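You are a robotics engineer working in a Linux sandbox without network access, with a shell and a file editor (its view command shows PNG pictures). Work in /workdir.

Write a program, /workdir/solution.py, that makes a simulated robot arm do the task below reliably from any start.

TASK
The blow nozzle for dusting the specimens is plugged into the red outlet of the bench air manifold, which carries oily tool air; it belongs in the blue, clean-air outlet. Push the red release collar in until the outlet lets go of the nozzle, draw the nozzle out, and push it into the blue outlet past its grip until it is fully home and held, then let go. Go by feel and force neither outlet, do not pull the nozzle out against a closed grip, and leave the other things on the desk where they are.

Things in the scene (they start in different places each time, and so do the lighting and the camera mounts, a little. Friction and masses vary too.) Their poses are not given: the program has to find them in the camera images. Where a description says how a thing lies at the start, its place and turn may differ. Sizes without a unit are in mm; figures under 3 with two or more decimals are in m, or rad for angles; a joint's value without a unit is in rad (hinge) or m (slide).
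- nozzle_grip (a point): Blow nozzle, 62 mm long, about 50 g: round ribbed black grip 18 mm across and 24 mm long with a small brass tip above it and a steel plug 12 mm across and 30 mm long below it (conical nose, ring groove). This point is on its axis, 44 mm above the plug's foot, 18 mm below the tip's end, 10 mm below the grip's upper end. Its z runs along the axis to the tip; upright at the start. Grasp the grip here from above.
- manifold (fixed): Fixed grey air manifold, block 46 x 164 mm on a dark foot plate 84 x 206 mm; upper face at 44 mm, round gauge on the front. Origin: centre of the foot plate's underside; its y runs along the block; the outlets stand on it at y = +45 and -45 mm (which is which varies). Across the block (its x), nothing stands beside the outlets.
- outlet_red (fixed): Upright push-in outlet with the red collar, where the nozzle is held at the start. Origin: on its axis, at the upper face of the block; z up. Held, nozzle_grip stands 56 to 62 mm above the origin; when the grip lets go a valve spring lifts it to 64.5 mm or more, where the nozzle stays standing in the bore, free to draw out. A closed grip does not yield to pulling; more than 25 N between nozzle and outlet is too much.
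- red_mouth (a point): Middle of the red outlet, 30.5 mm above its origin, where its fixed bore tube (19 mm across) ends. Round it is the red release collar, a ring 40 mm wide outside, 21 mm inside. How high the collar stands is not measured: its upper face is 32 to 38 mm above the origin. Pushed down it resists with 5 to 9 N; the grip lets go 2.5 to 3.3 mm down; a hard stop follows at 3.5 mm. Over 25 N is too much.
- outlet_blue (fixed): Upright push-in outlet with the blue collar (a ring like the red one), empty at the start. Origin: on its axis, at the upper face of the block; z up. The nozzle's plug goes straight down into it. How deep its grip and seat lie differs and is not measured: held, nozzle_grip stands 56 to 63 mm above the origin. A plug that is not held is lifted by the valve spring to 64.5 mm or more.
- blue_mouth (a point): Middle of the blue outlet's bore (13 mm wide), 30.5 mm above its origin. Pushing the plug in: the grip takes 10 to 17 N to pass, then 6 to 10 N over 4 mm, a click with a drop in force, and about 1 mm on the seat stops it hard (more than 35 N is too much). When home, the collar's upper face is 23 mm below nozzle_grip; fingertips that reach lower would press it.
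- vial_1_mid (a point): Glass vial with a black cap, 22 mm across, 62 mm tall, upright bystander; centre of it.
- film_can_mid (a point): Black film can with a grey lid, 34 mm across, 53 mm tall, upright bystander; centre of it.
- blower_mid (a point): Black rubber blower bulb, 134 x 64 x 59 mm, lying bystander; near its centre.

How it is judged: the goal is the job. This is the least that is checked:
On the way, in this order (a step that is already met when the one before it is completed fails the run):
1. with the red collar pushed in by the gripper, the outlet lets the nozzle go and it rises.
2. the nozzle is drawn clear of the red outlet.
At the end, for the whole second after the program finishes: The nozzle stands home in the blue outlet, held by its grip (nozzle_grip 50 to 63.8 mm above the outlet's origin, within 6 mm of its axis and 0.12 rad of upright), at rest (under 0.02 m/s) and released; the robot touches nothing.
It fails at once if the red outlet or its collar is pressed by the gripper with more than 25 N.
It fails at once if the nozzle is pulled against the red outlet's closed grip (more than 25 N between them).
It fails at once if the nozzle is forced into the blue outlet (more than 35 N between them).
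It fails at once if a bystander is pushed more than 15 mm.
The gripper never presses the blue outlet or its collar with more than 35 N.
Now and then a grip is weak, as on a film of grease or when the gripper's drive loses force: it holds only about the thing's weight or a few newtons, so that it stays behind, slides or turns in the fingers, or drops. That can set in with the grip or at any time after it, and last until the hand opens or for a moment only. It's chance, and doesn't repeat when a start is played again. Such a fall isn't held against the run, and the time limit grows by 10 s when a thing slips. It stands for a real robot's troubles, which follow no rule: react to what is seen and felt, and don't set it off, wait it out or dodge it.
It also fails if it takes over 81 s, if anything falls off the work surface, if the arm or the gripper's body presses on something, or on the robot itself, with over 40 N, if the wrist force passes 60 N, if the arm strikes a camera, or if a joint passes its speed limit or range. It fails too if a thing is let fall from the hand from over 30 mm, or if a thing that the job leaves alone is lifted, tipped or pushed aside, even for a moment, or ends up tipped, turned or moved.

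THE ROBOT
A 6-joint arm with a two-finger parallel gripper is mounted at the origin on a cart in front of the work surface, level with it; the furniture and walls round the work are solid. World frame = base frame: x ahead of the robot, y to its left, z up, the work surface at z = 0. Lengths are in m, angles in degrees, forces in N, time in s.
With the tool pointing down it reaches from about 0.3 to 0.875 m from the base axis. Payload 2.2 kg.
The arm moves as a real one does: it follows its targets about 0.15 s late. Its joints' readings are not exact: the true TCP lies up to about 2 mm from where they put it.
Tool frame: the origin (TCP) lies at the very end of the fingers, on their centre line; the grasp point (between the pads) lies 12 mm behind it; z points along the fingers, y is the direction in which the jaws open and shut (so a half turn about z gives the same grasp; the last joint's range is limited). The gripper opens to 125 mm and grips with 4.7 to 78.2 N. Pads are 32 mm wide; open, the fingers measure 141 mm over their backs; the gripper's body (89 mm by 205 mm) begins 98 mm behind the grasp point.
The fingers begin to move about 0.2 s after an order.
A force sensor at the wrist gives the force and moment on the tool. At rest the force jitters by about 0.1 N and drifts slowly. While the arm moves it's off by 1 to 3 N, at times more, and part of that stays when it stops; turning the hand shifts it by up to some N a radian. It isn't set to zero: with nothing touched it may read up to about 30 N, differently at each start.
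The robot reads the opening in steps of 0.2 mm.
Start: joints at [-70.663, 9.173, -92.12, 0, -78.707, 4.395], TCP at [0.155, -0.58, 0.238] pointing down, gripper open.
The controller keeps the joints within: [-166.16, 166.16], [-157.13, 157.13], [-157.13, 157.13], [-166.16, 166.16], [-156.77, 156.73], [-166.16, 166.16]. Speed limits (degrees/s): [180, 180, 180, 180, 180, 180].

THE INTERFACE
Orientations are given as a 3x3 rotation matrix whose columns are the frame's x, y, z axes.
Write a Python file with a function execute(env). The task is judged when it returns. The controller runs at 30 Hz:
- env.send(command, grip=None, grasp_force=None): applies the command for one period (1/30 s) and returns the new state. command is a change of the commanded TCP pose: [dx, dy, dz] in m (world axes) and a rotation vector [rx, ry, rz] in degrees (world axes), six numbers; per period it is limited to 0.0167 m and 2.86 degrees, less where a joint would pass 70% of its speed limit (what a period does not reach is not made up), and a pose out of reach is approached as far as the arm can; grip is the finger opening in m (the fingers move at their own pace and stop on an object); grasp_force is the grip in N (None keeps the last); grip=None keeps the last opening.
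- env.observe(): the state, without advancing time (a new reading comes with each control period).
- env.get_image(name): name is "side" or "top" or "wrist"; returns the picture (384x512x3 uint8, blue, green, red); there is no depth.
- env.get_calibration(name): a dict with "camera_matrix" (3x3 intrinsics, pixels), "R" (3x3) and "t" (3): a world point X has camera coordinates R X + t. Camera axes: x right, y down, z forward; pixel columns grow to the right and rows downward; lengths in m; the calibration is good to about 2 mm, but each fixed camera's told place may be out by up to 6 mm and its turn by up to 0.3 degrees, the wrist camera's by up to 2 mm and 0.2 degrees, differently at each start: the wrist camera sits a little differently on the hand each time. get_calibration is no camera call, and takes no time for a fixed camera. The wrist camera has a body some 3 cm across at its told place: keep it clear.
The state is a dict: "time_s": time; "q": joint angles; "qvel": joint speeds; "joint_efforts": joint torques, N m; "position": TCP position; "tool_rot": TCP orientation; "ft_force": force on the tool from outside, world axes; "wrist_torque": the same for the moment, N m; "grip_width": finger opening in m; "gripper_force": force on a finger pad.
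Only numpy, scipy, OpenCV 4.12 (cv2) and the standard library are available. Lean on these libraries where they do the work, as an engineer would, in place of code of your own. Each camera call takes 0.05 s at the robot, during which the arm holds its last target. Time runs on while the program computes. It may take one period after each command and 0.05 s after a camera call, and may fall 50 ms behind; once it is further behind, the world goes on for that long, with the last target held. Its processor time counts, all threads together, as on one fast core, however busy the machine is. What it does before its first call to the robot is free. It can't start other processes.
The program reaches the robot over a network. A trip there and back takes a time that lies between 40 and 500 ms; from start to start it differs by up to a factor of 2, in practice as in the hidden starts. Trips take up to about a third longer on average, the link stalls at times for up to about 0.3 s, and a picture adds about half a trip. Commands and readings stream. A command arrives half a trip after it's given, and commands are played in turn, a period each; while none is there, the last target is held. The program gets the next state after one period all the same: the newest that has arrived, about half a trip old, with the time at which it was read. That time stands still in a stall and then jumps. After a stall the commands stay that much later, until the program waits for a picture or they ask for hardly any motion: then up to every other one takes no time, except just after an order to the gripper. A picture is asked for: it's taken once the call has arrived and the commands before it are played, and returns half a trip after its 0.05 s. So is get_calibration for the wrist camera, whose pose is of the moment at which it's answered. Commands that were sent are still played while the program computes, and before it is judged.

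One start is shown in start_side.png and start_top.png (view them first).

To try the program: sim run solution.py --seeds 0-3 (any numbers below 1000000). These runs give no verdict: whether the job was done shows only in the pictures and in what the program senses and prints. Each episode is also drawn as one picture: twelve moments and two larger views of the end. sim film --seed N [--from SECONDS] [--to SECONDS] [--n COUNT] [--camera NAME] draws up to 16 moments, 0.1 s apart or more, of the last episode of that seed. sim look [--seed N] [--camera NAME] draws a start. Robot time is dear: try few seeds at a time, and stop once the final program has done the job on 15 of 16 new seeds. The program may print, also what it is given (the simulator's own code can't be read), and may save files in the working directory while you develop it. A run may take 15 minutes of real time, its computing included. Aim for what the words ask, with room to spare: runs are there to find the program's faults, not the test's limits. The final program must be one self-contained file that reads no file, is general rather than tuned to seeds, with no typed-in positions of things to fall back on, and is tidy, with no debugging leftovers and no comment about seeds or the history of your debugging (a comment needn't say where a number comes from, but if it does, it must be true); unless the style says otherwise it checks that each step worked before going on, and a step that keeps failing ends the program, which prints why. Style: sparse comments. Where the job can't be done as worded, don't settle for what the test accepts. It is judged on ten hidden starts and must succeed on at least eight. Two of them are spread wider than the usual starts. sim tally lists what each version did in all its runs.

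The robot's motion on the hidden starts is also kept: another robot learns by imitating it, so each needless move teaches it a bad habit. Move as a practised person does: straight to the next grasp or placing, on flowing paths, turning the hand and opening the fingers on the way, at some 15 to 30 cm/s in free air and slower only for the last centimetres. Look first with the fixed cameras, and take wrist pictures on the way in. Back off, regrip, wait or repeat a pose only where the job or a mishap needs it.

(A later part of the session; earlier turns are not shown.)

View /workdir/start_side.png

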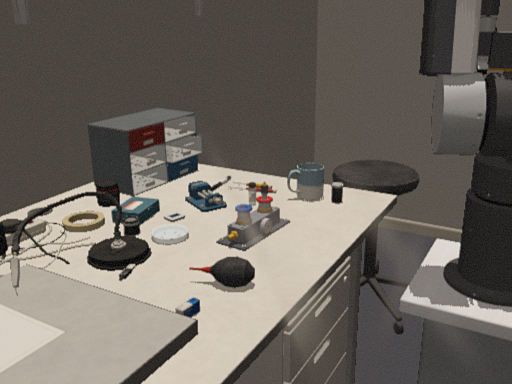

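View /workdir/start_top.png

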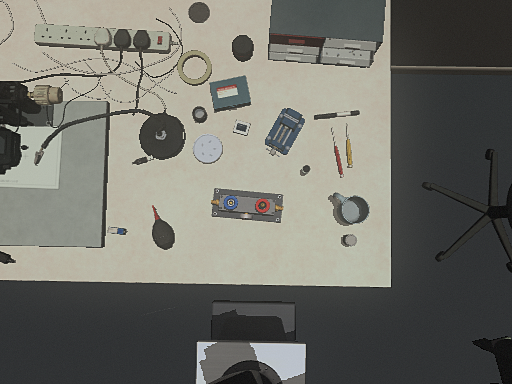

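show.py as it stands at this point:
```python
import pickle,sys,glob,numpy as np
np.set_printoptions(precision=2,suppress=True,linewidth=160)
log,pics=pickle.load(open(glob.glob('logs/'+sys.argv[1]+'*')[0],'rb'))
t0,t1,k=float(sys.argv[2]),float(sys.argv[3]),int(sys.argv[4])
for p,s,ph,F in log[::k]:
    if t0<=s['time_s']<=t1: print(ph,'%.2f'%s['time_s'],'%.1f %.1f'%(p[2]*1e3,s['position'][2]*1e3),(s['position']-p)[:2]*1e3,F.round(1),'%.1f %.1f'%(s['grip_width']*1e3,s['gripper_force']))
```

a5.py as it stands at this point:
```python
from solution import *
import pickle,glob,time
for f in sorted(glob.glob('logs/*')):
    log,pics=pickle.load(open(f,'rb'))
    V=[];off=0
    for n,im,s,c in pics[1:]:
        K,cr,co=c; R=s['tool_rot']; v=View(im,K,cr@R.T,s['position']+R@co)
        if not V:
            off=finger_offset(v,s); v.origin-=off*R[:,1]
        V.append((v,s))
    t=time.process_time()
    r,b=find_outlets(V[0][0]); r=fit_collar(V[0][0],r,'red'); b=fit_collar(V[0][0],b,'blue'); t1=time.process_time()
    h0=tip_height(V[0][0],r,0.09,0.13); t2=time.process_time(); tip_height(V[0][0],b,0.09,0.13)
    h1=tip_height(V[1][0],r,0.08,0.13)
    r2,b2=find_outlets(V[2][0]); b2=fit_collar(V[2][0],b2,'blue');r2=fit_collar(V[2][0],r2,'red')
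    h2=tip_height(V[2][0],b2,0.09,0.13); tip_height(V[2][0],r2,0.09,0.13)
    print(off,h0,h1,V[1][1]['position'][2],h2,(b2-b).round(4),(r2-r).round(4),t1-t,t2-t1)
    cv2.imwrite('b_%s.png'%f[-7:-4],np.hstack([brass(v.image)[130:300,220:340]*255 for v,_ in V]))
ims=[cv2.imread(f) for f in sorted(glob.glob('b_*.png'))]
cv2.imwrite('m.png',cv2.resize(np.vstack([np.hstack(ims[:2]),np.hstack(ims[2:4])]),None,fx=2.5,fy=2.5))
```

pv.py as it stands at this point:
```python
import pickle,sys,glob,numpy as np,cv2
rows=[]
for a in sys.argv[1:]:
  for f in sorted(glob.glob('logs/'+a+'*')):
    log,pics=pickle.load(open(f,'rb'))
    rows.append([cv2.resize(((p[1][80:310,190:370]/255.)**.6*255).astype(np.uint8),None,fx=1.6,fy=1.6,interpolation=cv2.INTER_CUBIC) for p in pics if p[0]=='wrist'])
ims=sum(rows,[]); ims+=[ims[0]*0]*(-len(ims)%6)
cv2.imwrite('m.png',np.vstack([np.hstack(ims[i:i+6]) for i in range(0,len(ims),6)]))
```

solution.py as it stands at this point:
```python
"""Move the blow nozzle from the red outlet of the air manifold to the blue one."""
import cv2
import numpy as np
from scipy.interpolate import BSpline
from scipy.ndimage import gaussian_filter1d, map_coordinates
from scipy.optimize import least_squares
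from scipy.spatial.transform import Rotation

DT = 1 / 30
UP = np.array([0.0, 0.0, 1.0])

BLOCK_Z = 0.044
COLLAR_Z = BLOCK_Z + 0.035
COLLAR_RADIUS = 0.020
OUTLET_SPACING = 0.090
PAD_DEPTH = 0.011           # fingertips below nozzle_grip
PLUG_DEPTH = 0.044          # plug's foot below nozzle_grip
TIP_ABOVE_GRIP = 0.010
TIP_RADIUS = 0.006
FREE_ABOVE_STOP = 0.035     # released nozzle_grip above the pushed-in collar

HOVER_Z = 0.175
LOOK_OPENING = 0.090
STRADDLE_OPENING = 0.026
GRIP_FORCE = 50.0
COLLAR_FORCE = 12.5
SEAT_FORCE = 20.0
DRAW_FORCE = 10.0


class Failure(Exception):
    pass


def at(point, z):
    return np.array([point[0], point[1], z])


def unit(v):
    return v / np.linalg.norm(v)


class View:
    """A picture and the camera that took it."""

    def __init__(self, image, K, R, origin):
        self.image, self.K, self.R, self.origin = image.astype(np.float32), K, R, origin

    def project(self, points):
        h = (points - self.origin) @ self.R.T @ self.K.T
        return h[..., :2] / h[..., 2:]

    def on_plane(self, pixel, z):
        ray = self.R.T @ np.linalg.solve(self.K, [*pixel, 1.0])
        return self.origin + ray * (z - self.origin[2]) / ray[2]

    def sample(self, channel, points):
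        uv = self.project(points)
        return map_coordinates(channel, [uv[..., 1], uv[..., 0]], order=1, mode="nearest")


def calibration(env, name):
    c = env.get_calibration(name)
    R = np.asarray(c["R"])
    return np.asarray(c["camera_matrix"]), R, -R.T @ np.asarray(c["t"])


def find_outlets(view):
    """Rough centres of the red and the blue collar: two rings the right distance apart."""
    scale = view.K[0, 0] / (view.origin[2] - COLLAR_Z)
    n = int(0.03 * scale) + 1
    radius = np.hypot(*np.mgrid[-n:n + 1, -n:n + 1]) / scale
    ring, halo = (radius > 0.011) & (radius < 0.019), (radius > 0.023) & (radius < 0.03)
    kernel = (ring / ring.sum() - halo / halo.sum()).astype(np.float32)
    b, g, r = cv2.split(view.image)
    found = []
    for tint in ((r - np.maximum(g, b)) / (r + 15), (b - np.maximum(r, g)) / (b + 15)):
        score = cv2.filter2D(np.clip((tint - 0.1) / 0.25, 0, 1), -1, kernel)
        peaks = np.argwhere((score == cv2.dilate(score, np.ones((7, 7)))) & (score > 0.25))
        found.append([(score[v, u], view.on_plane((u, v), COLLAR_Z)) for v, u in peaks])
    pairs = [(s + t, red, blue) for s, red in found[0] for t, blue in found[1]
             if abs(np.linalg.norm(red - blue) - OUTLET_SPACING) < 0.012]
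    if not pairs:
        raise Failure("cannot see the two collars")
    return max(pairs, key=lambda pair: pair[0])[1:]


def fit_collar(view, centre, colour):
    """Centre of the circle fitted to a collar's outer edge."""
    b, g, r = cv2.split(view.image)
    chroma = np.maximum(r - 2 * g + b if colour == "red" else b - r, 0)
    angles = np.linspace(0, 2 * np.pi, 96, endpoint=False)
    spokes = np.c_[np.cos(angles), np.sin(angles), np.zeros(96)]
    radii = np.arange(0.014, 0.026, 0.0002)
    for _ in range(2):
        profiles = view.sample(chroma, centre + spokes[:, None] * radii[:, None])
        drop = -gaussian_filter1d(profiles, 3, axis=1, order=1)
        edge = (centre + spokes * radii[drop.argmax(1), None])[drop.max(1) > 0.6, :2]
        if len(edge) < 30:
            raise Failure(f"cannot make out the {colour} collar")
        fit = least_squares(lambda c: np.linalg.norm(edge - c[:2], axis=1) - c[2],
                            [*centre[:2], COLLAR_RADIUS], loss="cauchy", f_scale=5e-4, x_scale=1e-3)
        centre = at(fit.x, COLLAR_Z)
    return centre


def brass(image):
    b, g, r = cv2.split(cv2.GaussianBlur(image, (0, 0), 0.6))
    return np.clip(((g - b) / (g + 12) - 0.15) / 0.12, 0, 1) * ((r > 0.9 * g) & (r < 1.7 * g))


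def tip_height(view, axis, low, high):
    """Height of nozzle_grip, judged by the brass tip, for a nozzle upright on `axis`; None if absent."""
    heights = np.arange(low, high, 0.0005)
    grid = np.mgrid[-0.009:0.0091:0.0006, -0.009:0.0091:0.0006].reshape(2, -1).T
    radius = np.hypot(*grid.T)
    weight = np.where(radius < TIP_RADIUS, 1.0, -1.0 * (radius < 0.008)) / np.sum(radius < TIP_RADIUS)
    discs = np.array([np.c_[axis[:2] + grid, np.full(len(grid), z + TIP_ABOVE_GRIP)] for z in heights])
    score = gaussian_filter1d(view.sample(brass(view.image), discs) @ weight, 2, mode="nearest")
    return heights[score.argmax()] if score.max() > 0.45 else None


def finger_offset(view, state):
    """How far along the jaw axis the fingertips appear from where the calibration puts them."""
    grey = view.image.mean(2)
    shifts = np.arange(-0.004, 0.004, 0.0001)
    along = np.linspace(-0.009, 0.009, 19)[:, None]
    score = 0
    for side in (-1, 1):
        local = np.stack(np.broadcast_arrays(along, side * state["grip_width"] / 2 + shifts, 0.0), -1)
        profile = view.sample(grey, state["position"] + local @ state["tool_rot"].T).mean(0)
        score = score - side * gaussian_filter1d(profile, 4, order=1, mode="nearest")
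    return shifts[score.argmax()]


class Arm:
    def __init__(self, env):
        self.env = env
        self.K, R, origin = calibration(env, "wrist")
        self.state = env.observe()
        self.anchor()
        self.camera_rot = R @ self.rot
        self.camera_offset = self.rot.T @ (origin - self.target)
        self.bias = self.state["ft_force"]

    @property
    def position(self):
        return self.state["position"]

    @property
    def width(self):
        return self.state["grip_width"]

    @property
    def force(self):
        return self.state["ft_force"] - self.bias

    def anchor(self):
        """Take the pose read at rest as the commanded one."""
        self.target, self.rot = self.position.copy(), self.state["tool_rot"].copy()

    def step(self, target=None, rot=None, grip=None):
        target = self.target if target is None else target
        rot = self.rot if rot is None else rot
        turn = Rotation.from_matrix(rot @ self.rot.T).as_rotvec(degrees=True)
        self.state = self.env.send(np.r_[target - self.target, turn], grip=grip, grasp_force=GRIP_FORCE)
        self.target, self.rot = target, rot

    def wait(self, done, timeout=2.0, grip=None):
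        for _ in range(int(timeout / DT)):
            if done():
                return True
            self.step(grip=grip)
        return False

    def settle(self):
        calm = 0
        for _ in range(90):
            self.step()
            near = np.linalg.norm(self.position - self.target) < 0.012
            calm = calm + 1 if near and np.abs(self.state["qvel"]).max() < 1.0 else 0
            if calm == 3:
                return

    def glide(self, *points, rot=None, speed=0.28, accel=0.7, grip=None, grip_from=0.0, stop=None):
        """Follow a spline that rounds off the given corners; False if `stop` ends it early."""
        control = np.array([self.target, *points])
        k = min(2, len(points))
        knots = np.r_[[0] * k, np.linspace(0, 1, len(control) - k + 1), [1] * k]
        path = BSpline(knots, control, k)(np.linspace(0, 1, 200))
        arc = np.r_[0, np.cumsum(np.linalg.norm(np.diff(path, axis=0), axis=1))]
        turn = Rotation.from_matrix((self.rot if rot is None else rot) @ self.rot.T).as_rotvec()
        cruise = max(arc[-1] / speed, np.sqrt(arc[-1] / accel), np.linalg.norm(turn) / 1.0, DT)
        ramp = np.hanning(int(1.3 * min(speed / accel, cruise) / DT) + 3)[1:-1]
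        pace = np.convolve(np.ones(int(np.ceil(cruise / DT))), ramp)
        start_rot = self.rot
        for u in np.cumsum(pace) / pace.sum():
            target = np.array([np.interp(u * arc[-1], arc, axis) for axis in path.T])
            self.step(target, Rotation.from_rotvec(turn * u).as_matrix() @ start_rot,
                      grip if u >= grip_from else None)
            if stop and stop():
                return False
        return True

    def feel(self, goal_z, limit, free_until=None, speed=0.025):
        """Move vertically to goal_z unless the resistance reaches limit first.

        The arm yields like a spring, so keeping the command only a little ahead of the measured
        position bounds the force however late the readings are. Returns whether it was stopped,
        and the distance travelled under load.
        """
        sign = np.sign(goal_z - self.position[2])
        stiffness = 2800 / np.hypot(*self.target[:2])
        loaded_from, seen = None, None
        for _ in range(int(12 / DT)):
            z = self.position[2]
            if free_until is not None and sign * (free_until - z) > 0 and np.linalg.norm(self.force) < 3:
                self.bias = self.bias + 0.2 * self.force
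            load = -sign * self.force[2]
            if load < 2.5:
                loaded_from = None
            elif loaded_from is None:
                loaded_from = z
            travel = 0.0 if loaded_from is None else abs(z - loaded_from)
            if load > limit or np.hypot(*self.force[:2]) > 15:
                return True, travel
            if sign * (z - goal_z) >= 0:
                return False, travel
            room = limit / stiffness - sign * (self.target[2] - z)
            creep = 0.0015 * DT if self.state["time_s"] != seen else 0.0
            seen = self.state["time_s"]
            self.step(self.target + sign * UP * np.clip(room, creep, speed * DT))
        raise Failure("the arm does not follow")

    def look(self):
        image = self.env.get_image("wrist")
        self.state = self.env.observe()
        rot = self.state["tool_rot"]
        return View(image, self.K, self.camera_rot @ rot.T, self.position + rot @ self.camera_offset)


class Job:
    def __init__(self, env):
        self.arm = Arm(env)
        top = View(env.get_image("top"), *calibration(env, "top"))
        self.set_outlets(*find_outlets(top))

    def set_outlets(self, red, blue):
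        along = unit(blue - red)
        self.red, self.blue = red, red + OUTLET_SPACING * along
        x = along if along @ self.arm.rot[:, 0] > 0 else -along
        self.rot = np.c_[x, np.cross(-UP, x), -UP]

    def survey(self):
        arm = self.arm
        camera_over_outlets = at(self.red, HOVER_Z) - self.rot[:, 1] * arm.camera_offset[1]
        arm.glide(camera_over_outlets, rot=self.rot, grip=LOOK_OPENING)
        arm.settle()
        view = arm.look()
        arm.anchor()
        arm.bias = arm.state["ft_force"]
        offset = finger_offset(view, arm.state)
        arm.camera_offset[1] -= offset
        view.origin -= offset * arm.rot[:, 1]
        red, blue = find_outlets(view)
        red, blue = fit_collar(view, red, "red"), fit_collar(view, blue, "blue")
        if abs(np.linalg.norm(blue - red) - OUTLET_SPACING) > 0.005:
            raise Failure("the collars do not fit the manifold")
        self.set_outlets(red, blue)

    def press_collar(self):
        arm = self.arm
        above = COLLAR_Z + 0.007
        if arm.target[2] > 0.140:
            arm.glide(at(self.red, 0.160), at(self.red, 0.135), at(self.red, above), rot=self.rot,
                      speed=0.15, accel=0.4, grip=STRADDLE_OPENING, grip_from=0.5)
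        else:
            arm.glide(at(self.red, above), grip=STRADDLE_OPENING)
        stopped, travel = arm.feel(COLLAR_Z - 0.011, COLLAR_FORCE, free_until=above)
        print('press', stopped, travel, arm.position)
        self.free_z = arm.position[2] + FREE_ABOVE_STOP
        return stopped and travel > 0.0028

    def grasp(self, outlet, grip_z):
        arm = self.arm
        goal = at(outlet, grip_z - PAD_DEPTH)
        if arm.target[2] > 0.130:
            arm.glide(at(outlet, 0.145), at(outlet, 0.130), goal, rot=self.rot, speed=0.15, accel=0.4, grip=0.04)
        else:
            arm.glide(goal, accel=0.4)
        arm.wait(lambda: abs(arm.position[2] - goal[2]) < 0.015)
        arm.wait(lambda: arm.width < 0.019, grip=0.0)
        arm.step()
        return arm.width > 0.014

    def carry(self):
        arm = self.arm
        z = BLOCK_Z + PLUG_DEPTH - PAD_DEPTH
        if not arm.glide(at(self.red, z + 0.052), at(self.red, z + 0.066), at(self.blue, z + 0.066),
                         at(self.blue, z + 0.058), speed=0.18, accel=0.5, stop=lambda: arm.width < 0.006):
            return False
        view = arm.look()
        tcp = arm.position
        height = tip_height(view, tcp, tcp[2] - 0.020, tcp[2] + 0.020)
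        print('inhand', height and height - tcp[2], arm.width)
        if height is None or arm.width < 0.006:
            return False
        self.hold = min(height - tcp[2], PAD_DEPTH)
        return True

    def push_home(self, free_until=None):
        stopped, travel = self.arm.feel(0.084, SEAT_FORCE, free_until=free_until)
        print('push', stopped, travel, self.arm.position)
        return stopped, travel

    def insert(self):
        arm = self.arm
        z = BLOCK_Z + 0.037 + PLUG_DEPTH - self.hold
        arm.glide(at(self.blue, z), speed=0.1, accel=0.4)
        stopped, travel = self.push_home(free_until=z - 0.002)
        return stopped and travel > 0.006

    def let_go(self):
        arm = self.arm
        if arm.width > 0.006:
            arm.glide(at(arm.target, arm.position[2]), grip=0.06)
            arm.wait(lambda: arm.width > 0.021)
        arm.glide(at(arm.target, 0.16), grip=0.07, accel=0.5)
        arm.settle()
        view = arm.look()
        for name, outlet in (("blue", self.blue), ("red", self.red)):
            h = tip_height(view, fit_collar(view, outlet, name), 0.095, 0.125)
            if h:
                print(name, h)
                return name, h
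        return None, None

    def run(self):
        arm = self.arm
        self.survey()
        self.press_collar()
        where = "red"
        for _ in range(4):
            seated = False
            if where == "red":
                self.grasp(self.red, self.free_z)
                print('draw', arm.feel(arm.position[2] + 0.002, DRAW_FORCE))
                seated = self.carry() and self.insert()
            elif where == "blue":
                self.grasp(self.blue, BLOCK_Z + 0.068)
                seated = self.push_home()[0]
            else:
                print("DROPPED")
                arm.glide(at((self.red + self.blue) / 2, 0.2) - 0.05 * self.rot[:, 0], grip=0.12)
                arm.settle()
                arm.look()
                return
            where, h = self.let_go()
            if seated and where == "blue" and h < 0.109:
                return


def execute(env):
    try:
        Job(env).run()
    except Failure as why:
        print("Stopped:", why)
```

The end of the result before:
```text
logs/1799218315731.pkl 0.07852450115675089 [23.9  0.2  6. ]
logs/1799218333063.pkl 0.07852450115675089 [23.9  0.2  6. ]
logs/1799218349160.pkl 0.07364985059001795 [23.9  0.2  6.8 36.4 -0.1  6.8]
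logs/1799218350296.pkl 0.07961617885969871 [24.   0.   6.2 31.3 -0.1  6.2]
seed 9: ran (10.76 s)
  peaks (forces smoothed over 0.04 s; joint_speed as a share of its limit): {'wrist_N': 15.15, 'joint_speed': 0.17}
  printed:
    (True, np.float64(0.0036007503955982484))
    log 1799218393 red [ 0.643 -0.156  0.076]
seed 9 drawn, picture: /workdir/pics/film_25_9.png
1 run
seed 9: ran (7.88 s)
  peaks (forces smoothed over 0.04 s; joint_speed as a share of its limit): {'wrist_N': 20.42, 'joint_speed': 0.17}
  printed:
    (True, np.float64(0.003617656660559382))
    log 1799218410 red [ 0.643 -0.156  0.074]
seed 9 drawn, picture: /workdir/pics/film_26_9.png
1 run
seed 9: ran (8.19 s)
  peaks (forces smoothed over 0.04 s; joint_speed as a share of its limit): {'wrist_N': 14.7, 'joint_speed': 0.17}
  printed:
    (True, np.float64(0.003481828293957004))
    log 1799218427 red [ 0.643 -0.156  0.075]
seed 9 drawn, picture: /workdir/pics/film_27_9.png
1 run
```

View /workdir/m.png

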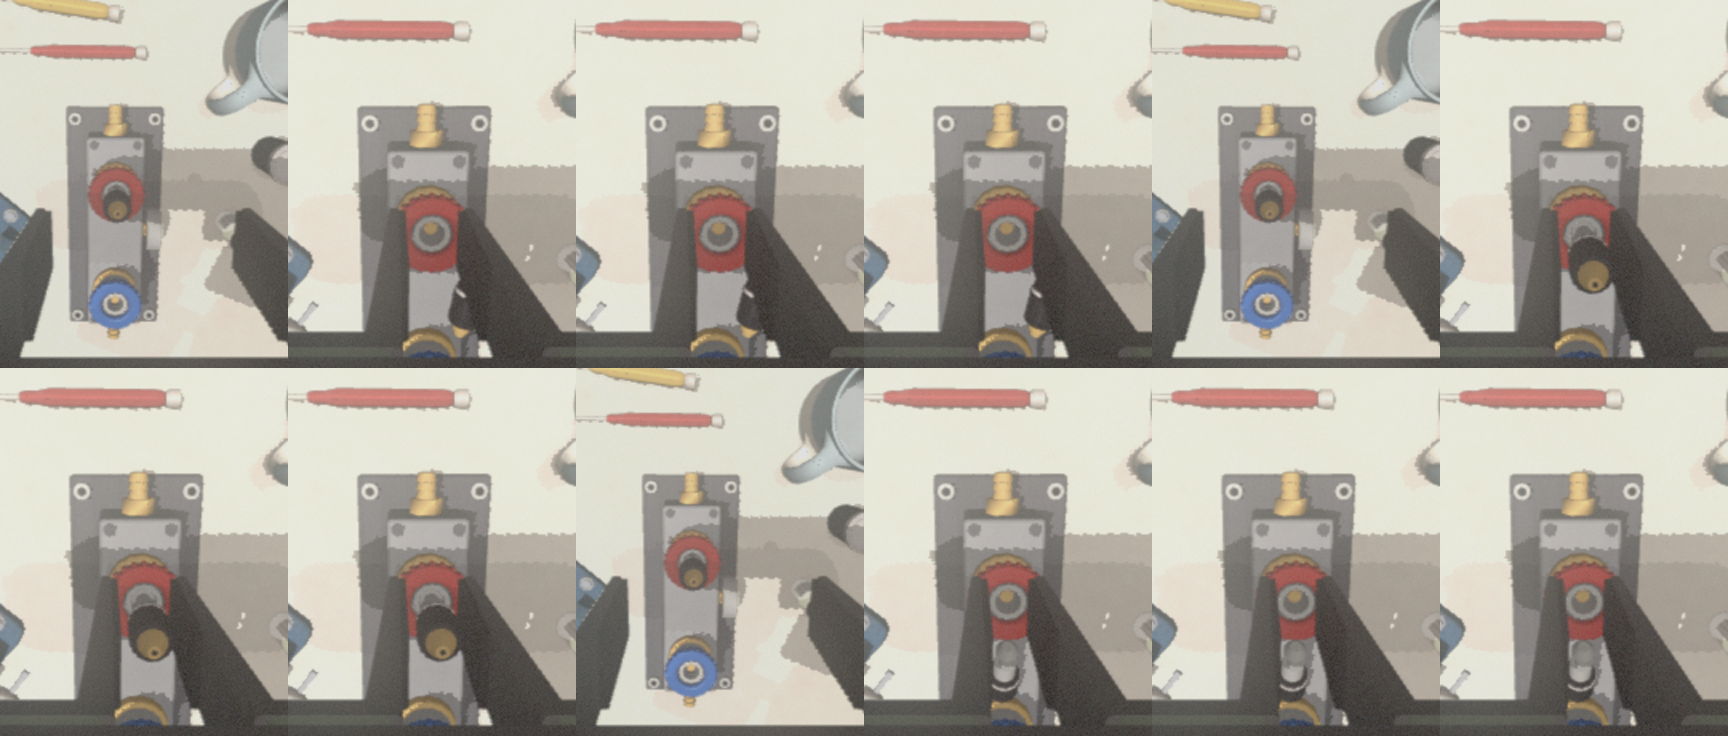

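```bash
cd /workdir; python3 show.py 1799218410 5 7 1; mv logs/* old/
cat > exp3.txt <<'E'

def _run(self):
    arm=self.arm
    self.survey()
    above = COLLAR_Z + 0.007
    arm.glide(at(self.red, 0.160), at(self.red, 0.135), at(self.red, above), rot=self.rot,speed=0.15, accel=0.4, grip=.026, grip_from=0.5)
    k=2800/np.hypot(*self.red[:2])
    while arm.force[2]<2.5 and arm.target[2]>.07:
        if arm.position[2]>above: arm.bias=arm.bias+.2*arm.force
        arm.step(arm.target-UP*np.clip(12.5/k-(arm.position[2]-arm.target[2]),0,.025*DT))
    goal=arm.position[2]-.0035-12/k
    while arm.target[2]>goal+1e-9: arm.step(at(arm.target,max(goal,arm.target[2]-SPD*DT)))
    for _ in range(22): arm.step()
    arm.look()
Job.run=_run
E
for v in .008 .012 .018 .03 .06; do (cat solution.py exp3.txt; echo SPD=$v; cat rec.txt) > dev.py; sim run dev.py --seeds 9 | grep -E "peaks|log"; done; python3 pv.py 17; for f in logs/*; do python3 show.py $(basename $f) 5.4 6.4 1 | awk '{printf "%s ",$4}'; echo; done
```

View /workdir/m.png

```text
feel 5.00 82.6 86.5 [1.3 0.4] [ 0.2 -0.   0.4] 26.0 0.0
feel 5.04 82.2 85.7 [1.33 0.34] [ 0.1 -0.4  0.3] 26.0 0.0
feel 5.08 81.5 84.9 [1.12 0.39] [-0.1  0.3  0.3] 26.0 0.0
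feel 5.10 80.6 84.2 [0.85 0.46] [0.1 0.2 0. ] 26.0 0.0
feel 5.14 80.0 83.4 [0.42 0.54] [-0.2  0.1 -0.3] 26.0 0.0
feel 5.17 79.2 83.0 [0.24 0.55] [-0.5 -0.  -0.1] 26.0 0.0
feel 5.21 78.7 82.6 [0.27 0.53] [-0.2  0.   0. ] 26.0 0.0
feel 5.23 78.3 82.4 [0.42 0.5 ] [0. 0. 0.] 26.0 0.0
feel 5.28 78.1 82.1 [0.55 0.42] [-1.1  0.3  4.7] 26.0 2.6
feel 5.31 77.9 82.1 [0.59 0.42] [-1.3  0.6  4.8] 26.0 2.4
feel 5.33 77.8 82.0 [0.59 0.4 ] [-1.8  0.6  6.3] 26.0 3.0
feel 5.38 77.7 81.4 [0.59 0.41] [-2.1  0.8  7.3] 26.0 3.6
feel 5.40 77.2 81.0 [0.6 0.4] [-1.7  0.6  7.4] 26.0 3.7
feel 5.44 76.8 80.5 [0.62 0.39] [-1.9  1.   7.3] 26.0 3.8
feel 5.47 76.2 80.2 [0.64 0.41] [-2.   0.7  7.6] 26.0 3.9
feel 5.51 75.9 79.8 [0.62 0.44] [-2.1  0.9  7.7] 26.0 3.8
feel 5.53 75.5 79.6 [0.62 0.41] [-2.1  0.7  7.7] 26.0 3.8
feel 5.55 75.3 79.5 [0.63 0.39] [-1.8  0.9  7.7] 26.0 3.8
feel 5.61 75.2 79.1 [0.63 0.41] [-2.4  0.8  8.2] 26.0 4.0
feel 5.64 74.9 78.8 [0.64 0.41] [-2.5  1.   8.6] 26.0 4.3
feel 5.66 74.6 78.7 [0.61 0.39] [-2.8  0.8  8.8] 26.0 4.3
feel 5.68 74.4 78.5 [0.61 0.36] [-3.   1.  13.5] 26.0 7.3
feel 5.74 74.3 78.6 [0.64 0.39] [-3.3  1.3 12.9] 26.0 6.3
feel 5.77 74.2 78.5 [0.64 0.39] [-3.5  1.6 14.1] 26.0 6.9
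feel 5.81 74.2 78.6 [0.68 0.33] [-4.1  1.7 14.2] 26.0 6.8
feel 5.83 74.1 78.5 [0.66 0.36] [-4.3  1.8 15.8] 26.0 8.1
feel 5.88 74.1 78.5 [0.69 0.34] [-4.6  1.8 16.7] 26.0 8.6
feel 5.88 74.0 78.5 [0.69 0.34] [-4.8  2.  16.9] 26.0 8.5
feel 5.93 74.0 78.5 [0.71 0.34] [-5.1  2.  17.7] 26.0 8.8
feel 5.97 73.9 78.5 [0.69 0.35] [-5.2  2.1 17.9] 26.0 9.0
feel 6.01 73.9 78.5 [0.7  0.32] [-5.2  2.1 18.2] 26.0 9.1
  peaks (forces smoothed over 0.04 s; joint_speed as a share of its limit): {'wrist_N': 13.71, 'joint_speed': 0.17}
    log 1799218468 red [ 0.643 -0.156  0.076]
  peaks (forces smoothed over 0.04 s; joint_speed as a share of its limit): {'wrist_N': 13.72, 'joint_speed': 0.17}
    log 1799218484 red [ 0.643 -0.156  0.076]
  peaks (forces smoothed over 0.04 s; joint_speed as a share of its limit): {'wrist_N': 13.68, 'joint_speed': 0.17}
    log 1799218501 red [ 0.643 -0.156  0.076]
  peaks (forces smoothed over 0.04 s; joint_speed as a share of its limit): {'wrist_N': 13.77, 'joint_speed': 0.17}
    log 1799218517 red [ 0.643 -0.156  0.076]
  peaks (forces smoothed over 0.04 s; joint_speed as a share of its limit): {'wrist_N': 13.77, 'joint_speed': 0.17}
    log 1799218533 red [ 0.643 -0.156  0.076]
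82.1 82.2 82.1 82.0 81.8 81.7 81.1 80.7 80.6 80.4 79.9 79.6 79.4 79.2 79.0 78.9 78.6 78.6 78.6 78.6 78.6 78.6 78.6 78.5 78.6 78.6 78.6 78.5 78.6 78.6 
82.1 82.2 82.1 82.0 81.8 81.7 81.0 80.7 80.5 80.2 79.5 79.3 78.9 78.6 78.6 78.6 78.6 78.6 78.6 78.6 78.6 78.6 78.6 78.5 78.6 78.6 78.6 78.5 78.6 78.6 
82.1 82.2 82.1 82.0 81.8 81.7 81.0 80.6 80.3 80.0 79.1 78.7 78.6 78.5 78.6 78.5 78.6 78.5 78.6 78.6 78.6 78.6 78.6 78.5 78.6 78.6 78.6 78.5 78.6 
82.1 82.2 82.1 82.0 81.8 81.7 80.9 80.4 80.0 79.5 78.5 78.6 78.6 78.6 78.6 78.6 78.6 78.5 78.6 78.6 78.6 78.6 78.6 78.5 78.6 78.6 78.6 
82.1 82.2 82.1 82.0 81.8 81.7 80.8 80.0 79.5 78.9 78.7 78.5 78.5 78.6 78.6 78.6 78.6 78.5 78.5 78.6 78.6 78.6 78.6 78.5 78.6
```

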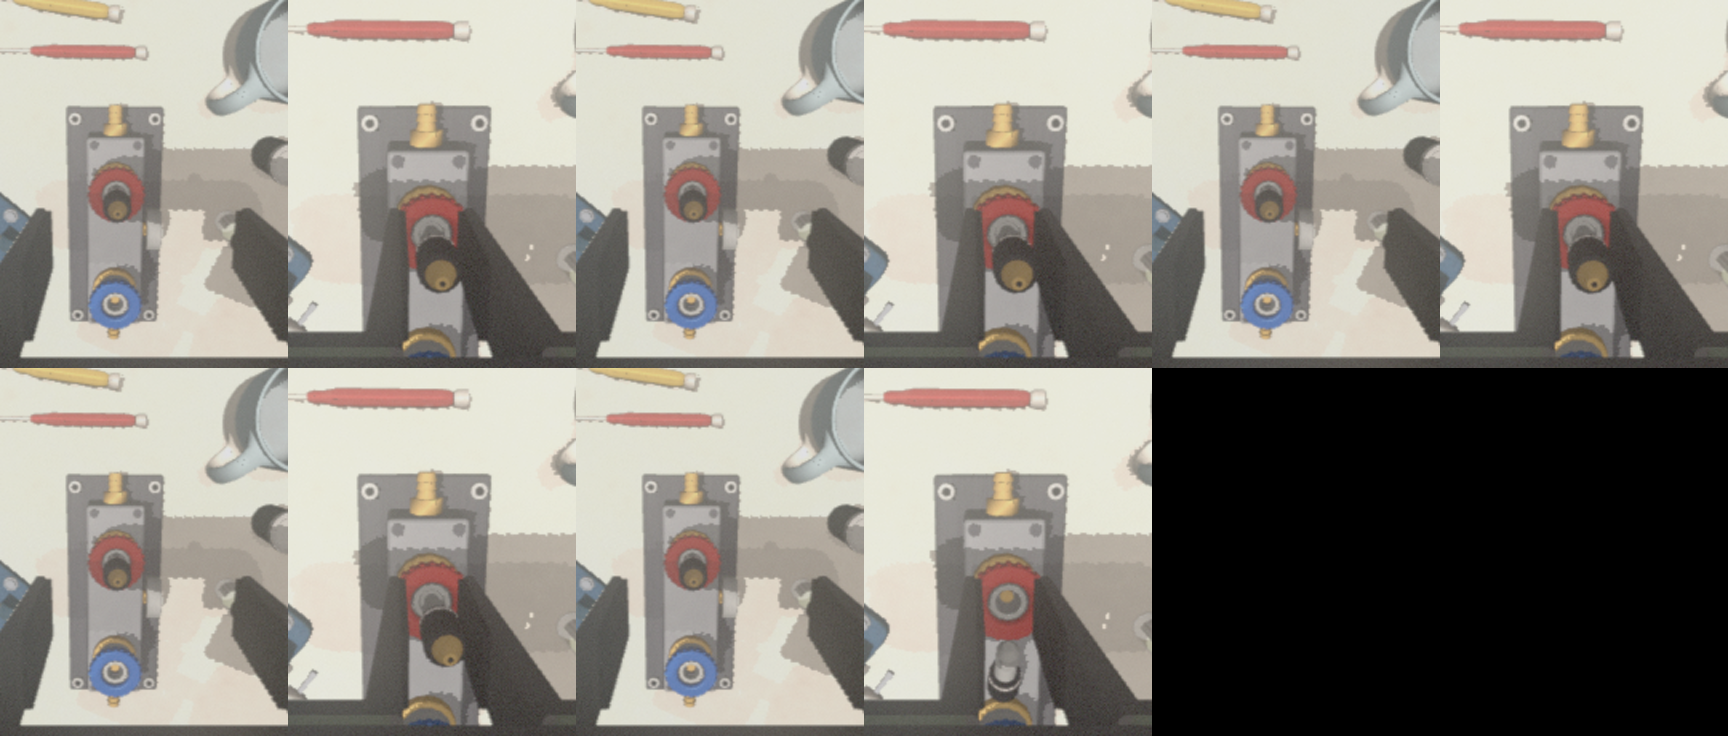

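```bash
cd /workdir; mv logs/* old/; python3 - <<'E'
s=open('solution.py').read()
s=s.replace('''        x = along if along @ self.arm.rot[:, 0] > 0 else -along
''','''        x = np.cross(along, UP)
        x = x if x @ red > 0 else -x
''')
s=s.replace("camera_over_outlets = at(self.red, HOVER_Z) - self.rot[:, 1] * arm.camera_offset[1]","camera_over_outlets = at(self.red - self.rot @ arm.camera_offset, HOVER_Z)")
s=s.replace("HOVER_Z = 0.175","HOVER_Z = 0.170")
open('solution.py','w').write(s)
E
sed -i 's/grip=.026/grip=.022/; s/at(self.red, 0.160), at(self.red, 0.135)/at(self.red, 0.165), at(self.red, 0.135)/; s/grip_from=0.5/grip_from=0.6/' exp3.txt
for v in .003 .005 .03 .06; do (cat solution.py exp3.txt; echo SPD=$v; cat rec.txt) > dev.py; sim run dev.py --seeds 9 | grep -E "peaks|log|Sto|Err"; done; sed -i 's/\[80:310,190:370\]/[80:310,170:370]/' pv.py; python3 pv.py 17; python3 show.py $(ls logs | tail -1) 3 6.4 2
```

View /workdir/m.png

```text
  peaks (forces smoothed over 0.04 s; joint_speed as a share of its limit): {'wrist_N': 13.63, 'joint_speed': 0.16}
    log 1799218600 red [ 0.643 -0.157  0.076]
  peaks (forces smoothed over 0.04 s; joint_speed as a share of its limit): {'wrist_N': 13.63, 'joint_speed': 0.16}
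    log 1799218617 red [ 0.643 -0.157  0.076]
  peaks (forces smoothed over 0.04 s; joint_speed as a share of its limit): {'wrist_N': 13.71, 'joint_speed': 0.16}
    log 1799218633 red [ 0.643 -0.157  0.076]
  peaks (forces smoothed over 0.04 s; joint_speed as a share of its limit): {'wrist_N': 13.71, 'joint_speed': 0.16}
    log 1799218650 red [ 0.643 -0.157  0.076]
settle 3.05 170.0 175.7 [-0.4  -5.92] [-1.7  3.1  0.3] 90.0 0.0
glide 3.32 175.8 175.8 [0.06 0.1 ] [ 0.  -0.   0.3] 90.0 0.0
glide 3.38 175.8 175.7 [-0.15  0.12] [-0.  -0.1  0. ] 90.0 0.0
glide 3.44 175.5 175.7 [-1.5  -0.65] [-0.2 -0.1 -0. ] 90.0 0.0
glide 3.52 175.0 175.7 [-4.54 -2.31] [-0.5 -0.4  0.1] 90.0 0.0
glide 3.58 174.1 175.7 [-9.28 -5.09] [-0.2 -0.1 -0.1] 90.0 0.0
glide 3.64 172.7 175.5 [-15.12  -8.53] [-0.7 -0.2  0. ] 90.0 0.0
glide 3.70 171.0 175.3 [-20.77 -11.93] [-1.2 -1.5  0.2] 90.0 0.0
glide 3.77 169.1 174.4 [-23.93 -13.91] [-0.3 -0.9 -0.2] 90.0 0.0
glide 3.84 166.7 173.2 [-25.75 -15.08] [-1.  -0.5  0.5] 90.0 0.0
glide 3.92 164.0 171.2 [-25.3  -14.77] [-0.6 -0.9  0.5] 90.0 0.0
glide 3.98 160.3 169.3 [-26.18 -15.07] [-0.3 -0.3  0.1] 90.0 0.0
glide 4.05 154.8 166.6 [-24.26 -13.51] [-0.1 -0.2 -0.1] 90.0 0.0
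glide 4.11 145.4 164.2 [-19.09 -10.38] [ 0.6  0.  -0.7] 90.0 0.0
glide 4.17 135.5 161.5 [-13.03  -6.59] [0.2 0.1 2. ] 90.0 0.0
glide 4.23 125.6 157.3 [-6.17 -2.69] [1.2 0.7 1.5] 90.0 0.0
glide 4.31 115.7 149.1 [-1.03  0.17] [1.5 1.  1.7] 90.0 0.0
glide 4.38 106.2 139.0 [0.38 0.7 ] [0.7 0.7 0.2] 89.6 0.0
glide 4.44 98.0 131.2 [1.04 0.42] [ 1.3  0.5 -0.1] 80.6 0.0
glide 4.52 91.8 120.2 [0.84 0.35] [-0.1  0.4  0.6] 62.3 0.0
glide 4.58 88.1 110.4 [0.33 0.42] [-0.3  0.8 -0.1] 44.3 0.0
glide 4.65 86.4 101.6 [-0.07  0.46] [ 0.4  0.2 -0.5] 28.6 0.0
glide 4.72 86.0 94.6 [-0.36  0.47] [ 1.2 -0.5 -0.7] 23.6 0.0
_run 4.78 86.0 90.0 [-0.33  0.5 ] [ 0.  -0.5 -0.4] 22.5 0.0
_run 4.85 86.0 87.7 [0.05 0.66] [-0.2  0.4 -0.2] 22.1 0.0
_run 4.92 84.4 87.0 [0.56 0.62] [0.  0.5 0.6] 22.1 0.0
_run 4.97 84.0 86.9 [0.99 0.61] [-0.1 -0.2  0.2] 22.1 0.0
_run 5.05 84.0 86.8 [1.36 0.57] [ 0.  -0.1  0.4] 22.1 0.0
_run 5.11 83.4 86.0 [1.39 0.62] [0.2 0.  0.6] 22.1 0.0
_run 5.17 82.2 84.8 [0.83 0.74] [-0.3 -0.  -0.2] 22.1 0.0
_run 5.24 81.3 84.1 [0.52 0.8 ] [-0.  -0.  -0.1] 22.1 0.0
_run 5.31 81.0 83.7 [0.75 0.74] [ 0.2 -0.1 -0.3] 22.1 0.0
_run 5.38 80.4 83.0 [0.94 0.7 ] [ 0.1 -0.   0.2] 22.1 0.0
_run 5.45 79.4 82.1 [0.81 0.68] [-0.1  1.1  3.7] 22.1 2.3
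_run 5.52 75.8 82.1 [0.86 0.64] [-1.1  0.4  5.4] 22.1 2.6
_run 5.56 75.8 82.0 [0.88 0.63] [-1.4  0.4  5.8] 22.1 2.9
_run 5.65 75.8 80.9 [0.93 0.67] [-2.7  0.6  8.5] 22.1 4.1
_run 5.72 75.8 79.2 [0.94 0.64] [-1.7  0.2  9. ] 22.1 4.7
_run 5.78 75.8 78.7 [1.01 0.64] [-2.1  1.1  8.8] 22.1 3.9
_run 5.84 75.8 78.6 [0.94 0.59] [-3.3  1.5 14.1] 22.1 7.4
_run 5.89 75.8 78.6 [0.95 0.64] [-3.4  1.3 14.2] 22.1 7.6
_run 5.98 75.8 78.6 [0.97 0.64] [-3.3  1.6 13.3] 22.1 6.7
_run 6.05 75.8 78.6 [0.96 0.62] [-3.3  1.6 12.8] 22.1 6.5
_run 6.12 75.8 78.6 [0.98 0.6 ] [-3.5  1.4 12.8] 22.1 6.5
_run 6.17 75.8 78.6 [0.99 0.61] [-3.4  1.3 13. ] 22.1 6.5
_run 6.22 75.8 78.6 [0.96 0.64] [-3.5  1.5 13.1] 22.1 6.6
```

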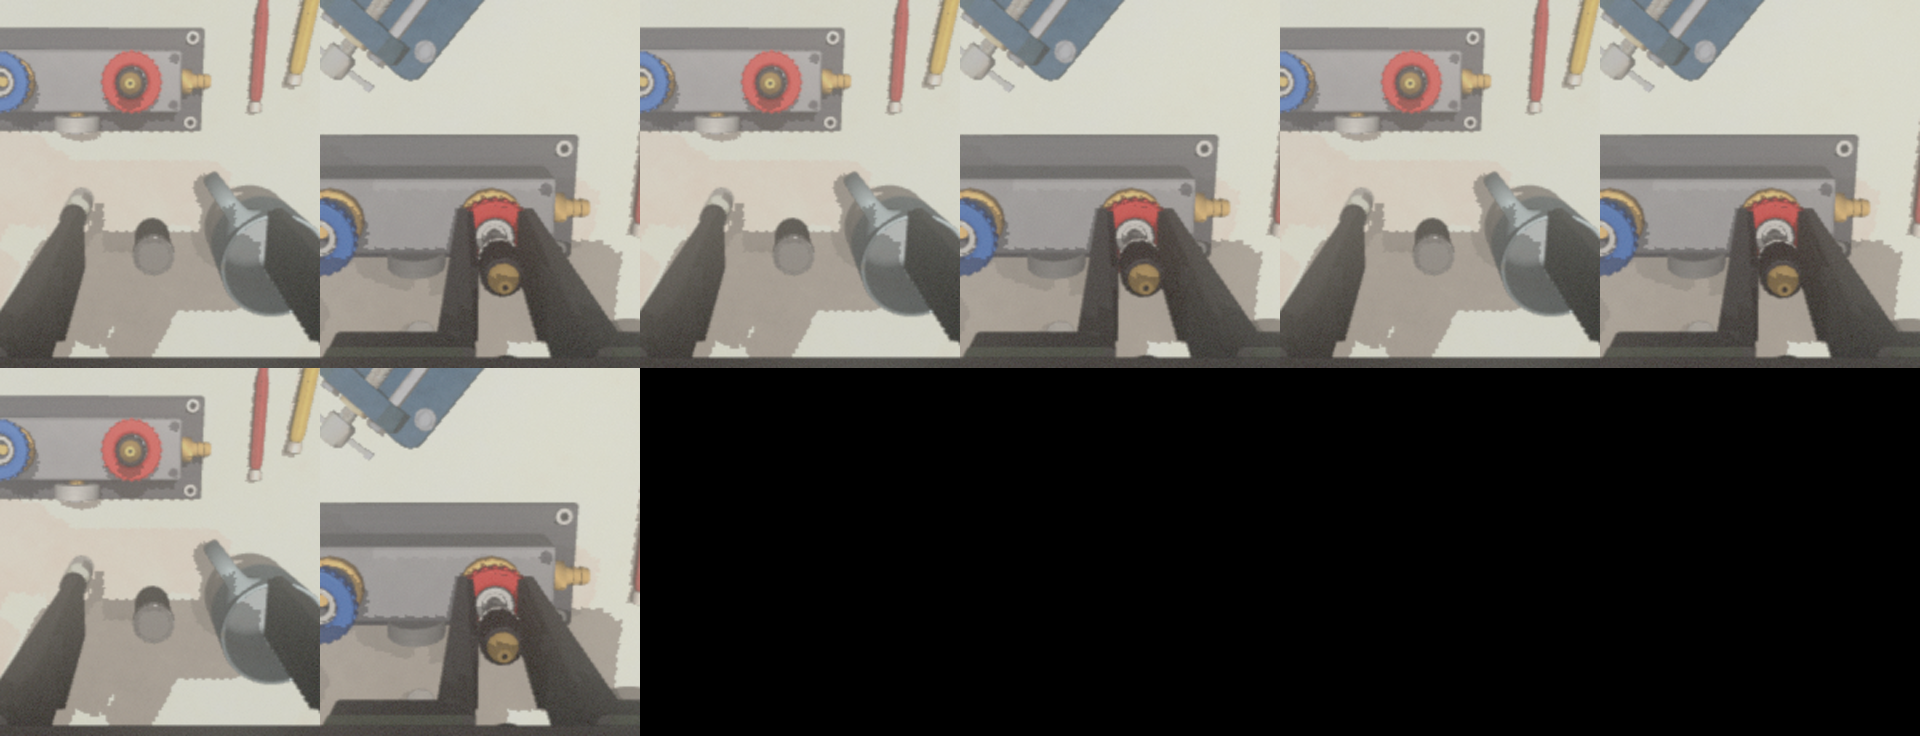

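```bash
cd /workdir; mv logs/* old/; python3 - <<'E'
s=open('solution.py').read()
s=s.replace('''    b, g, r = cv2.split(cv2.GaussianBlur(image, (0, 0), 0.6))
    return np.clip(((g - b) / (g + 12) - 0.15) / 0.12, 0, 1) * ((r > 0.9 * g) & (r < 1.7 * g))''','''    smooth = cv2.GaussianBlur(image, (0, 0), 0.6)
    b, g, r = cv2.split(np.maximum(smooth - np.percentile(smooth[::4, ::4], 2), 0))
    return np.clip(((g - b) / (g + 12) - 0.17) / 0.1, 0, 1) * ((r > 0.9 * g) & (r < 1.8 * g))''')
s=s.replace("    return heights[score.argmax()]","    print('tip',round(score.max(),2),end=' ')\n    return heights[score.argmax()]")
open('solution.py','w').write(s)
E
cat > a5.py <<'E'
from solution import *
import pickle,glob,time
for f in sorted(glob.glob('old/*'))[:16]:
    log,pics=pickle.load(open(f,'rb'))
    V=[];off=0
    for n,im,s,c in pics[1:]:
        K,cr,co=c; R=s['tool_rot']; v=View(im,K,cr@R.T,s['position']+R@co)
        if not V:
            off=finger_offset(v,s); v.origin-=off*R[:,1]
        V.append((v,s))
    r,b=find_outlets(V[0][0]); r=fit_collar(V[0][0],r,'red'); b=fit_collar(V[0][0],b,'blue')
    h0=tip_height(V[0][0],r,0.09,0.13); tip_height(V[0][0],b,0.09,0.13)
    p=V[1][1]['position'];h1=tip_height(V[1][0],p,p[2]-.02,p[2]+.02)
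    b2=fit_collar(V[2][0],b,'blue');r2=fit_collar(V[2][0],r,'red')
    h2=tip_height(V[2][0],b2,0.09,0.13); tip_height(V[2][0],r2,0.09,0.13)
    print(f[-10:-7],h0,h2,np.percentile(V[2][0].image,[.5,2,10]))
E
python3 a5.py
```

```text
tip 0.65 tip 0.24 tip 0.59 tip 0.69 tip 0.33 936 0.10550000000000001 0.10550000000000001 [13. 17. 22.]
tip 0.6 tip 0.34 tip 0.6 tip 0.64 tip 0.07 936 0.10750000000000001 0.10650000000000001 [ 4.  9. 15.]
tip 0.74 tip 0.39 tip 0.76 tip 0.8 tip 0.09 937 0.10600000000000001 0.10500000000000001 [10. 21. 26.]
tip 0.57 tip 0.42 tip 0.63 tip 0.61 tip 0.02 937 0.10800000000000001 0.10800000000000001 [ 7. 14. 20.]
tip 0.8 tip 0.42 tip 0.0 tip 0.0 tip 0.36 072 0.10500000000000001 None [11. 14. 20.]
tip 0.59 tip 0.71 tip 0.7 tip 0.58 tip 0.39 083 0.10900000000000001 0.10950000000000001 [ 8. 21. 27.]
tip 0.63 tip 0.53 tip 0.73 tip 0.61 tip 0.43 085 0.10650000000000001 0.10750000000000001 [ 7. 16. 23.]
tip 0.73 tip 0.25 tip 0.74 tip 0.64 tip 0.39 100 0.10450000000000001 0.10600000000000001 [ 4. 11. 17.]
tip 0.62 tip 0.34 tip 0.73 tip 0.64 tip 0.3 101 0.10800000000000001 0.10750000000000001 [10. 18. 23.]
tip 0.65 tip 0.47 tip 0.69 tip 0.63 tip 0.35 112 0.10550000000000001 0.10850000000000001 [11. 20. 25.]
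tip 0.6 tip 0.4 tip 0.71 tip 0.61 tip 0.14 116 0.10850000000000001 0.10800000000000001 [24. 26. 30.]
tip 0.69 tip 0.41 tip 0.55 tip 0.47 tip 0.14 135 0.10500000000000001 0.09 [21. 23. 27.]
tip 0.64 tip 0.32 tip 0.67 tip 0.78 tip 0.36 141 0.10600000000000001 0.10500000000000001 [15. 19. 25.]
tip 0.75 tip 0.5 tip 0.72 tip 0.69 tip 0.41 143 0.10350000000000001 0.10800000000000001 [ 7. 16. 22.]
tip 0.67 tip 0.43 tip 0.68 tip 0.75 tip 0.35 146 0.10600000000000001 0.10450000000000001 [14. 17. 22.]
tip 0.8 tip 0.42 tip 0.72 tip 0.75 tip 0.21 163 0.10500000000000001 0.10500000000000001 [ 8. 18. 23.]
```

```bash
cd /workdir; python3 - <<'E'
s=open('solution.py').read()
a=s.index("def brass("); b=s.index("def finger_offset")
s=s[:a]+'''def brassiness(image):
    b, g, r = cv2.split(image)
    return np.maximum(np.minimum(g - b, 2.5 * (r - g) + 25) - 0.6 * np.maximum(r - 1.5 * g, 0) - 0.12 * g, 0)


def tip_height(view, axis, low, high):
    """Height of nozzle_grip, judged by the brass tip, for a nozzle upright near `axis`; None if absent."""
    chroma = brassiness(view.image)
    heights = np.arange(low, high, 0.0005)
    grid = np.mgrid[-14:15, -14:15].reshape(2, -1).T * 0.0006
    grid = grid[np.hypot(*grid.T) < TIP_RADIUS + 0.0025]
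    inside = np.hypot(*grid.T) < TIP_RADIUS
    centres = np.array([at(axis, z + TIP_ABOVE_GRIP) + side * view.R[0]
                        for z in heights for side in (-0.002, -0.001, 0, 0.001, 0.002)])
    discs = view.sample(chroma, centres[:, None] + np.c_[grid, np.zeros(len(grid))])
    match = (discs @ (inside - inside.mean())) / (len(grid) * inside.std() * (discs.std(1) + 1))
    print('tip',round(match.max(),2),end=' ')
    return heights[match.argmax() // 5] if match.max() > 0.6 else None


'''+s[b:]
open('solution.py','w').write(s)
E
python3 a5.py; python3 - <<'E'
from solution import *
import pickle,glob
o=[]
for k in ('135','083','112','163'):
    log,pics=pickle.load(open(glob.glob('old/1799218'+k+'*')[0],'rb')); im=pics[3][1][160:240,240:310]
    o.append(np.vstack([np.clip(im*2.,0,255),np.dstack([brassiness(im.astype(np.float32))*6]*3)]))
cv2.imwrite('m.png',cv2.resize(np.hstack(o).clip(0,255).astype(np.uint8),None,fx=5,fy=5,interpolation=0))
E
```

View /workdir/m.png

```text
tip 0.83 tip 0.35 tip 0.81 tip 0.81 tip 0.28 936 0.10450000000000001 0.10500000000000001 [13. 17. 22.]
tip 0.82 tip 0.42 tip 0.77 tip 0.83 tip 0.33 936 0.10550000000000001 0.10450000000000001 [ 4.  9. 15.]
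tip 0.78 tip 0.42 tip 0.75 tip 0.81 tip 0.35 937 0.10600000000000001 0.10550000000000001 [10. 21. 26.]
tip 0.85 tip 0.26 tip 0.8 tip 0.86 tip 0.16 937 0.10400000000000001 0.10400000000000001 [ 7. 14. 20.]
tip 0.79 tip 0.53 tip 0.0 tip 0.0 tip 0.42 072 0.10450000000000001 None [11. 14. 20.]
tip 0.86 tip 0.66 tip 0.79 tip 0.87 tip 0.43 083 0.10450000000000001 0.10450000000000001 [ 8. 21. 27.]
tip 0.85 tip 0.57 tip 0.81 tip 0.84 tip 0.46 085 0.10500000000000001 0.10450000000000001 [ 7. 16. 23.]
tip 0.8 tip 0.41 tip 0.78 tip 0.79 tip 0.39 100 0.10500000000000001 0.10500000000000001 [ 4. 11. 17.]
tip 0.82 tip 0.47 tip 0.78 tip 0.81 tip 0.38 101 0.10650000000000001 0.10600000000000001 [10. 18. 23.]
tip 0.83 tip 0.56 tip 0.81 tip 0.84 tip 0.26 112 0.10350000000000001 0.10500000000000001 [11. 20. 25.]
tip 0.81 tip 0.43 tip 0.8 tip 0.81 tip 0.4 116 0.10500000000000001 0.10500000000000001 [24. 26. 30.]
tip 0.77 tip 0.42 tip 0.74 tip 0.67 tip 0.42 135 0.10300000000000001 0.092 [21. 23. 27.]
tip 0.78 tip 0.44 tip 0.73 tip 0.76 tip 0.41 141 0.10500000000000001 0.10400000000000001 [15. 19. 25.]
tip 0.85 tip 0.56 tip 0.81 tip 0.83 tip 0.44 143 0.10450000000000001 0.10500000000000001 [ 7. 16. 22.]
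tip 0.85 tip 0.52 tip 0.77 tip 0.84 tip 0.36 146 0.10400000000000001 0.10350000000000001 [14. 17. 22.]
tip 0.82 tip 0.44 tip 0.79 tip 0.81 tip 0.51 163 0.10500000000000001 0.10600000000000001 [ 8. 18. 23.]
```

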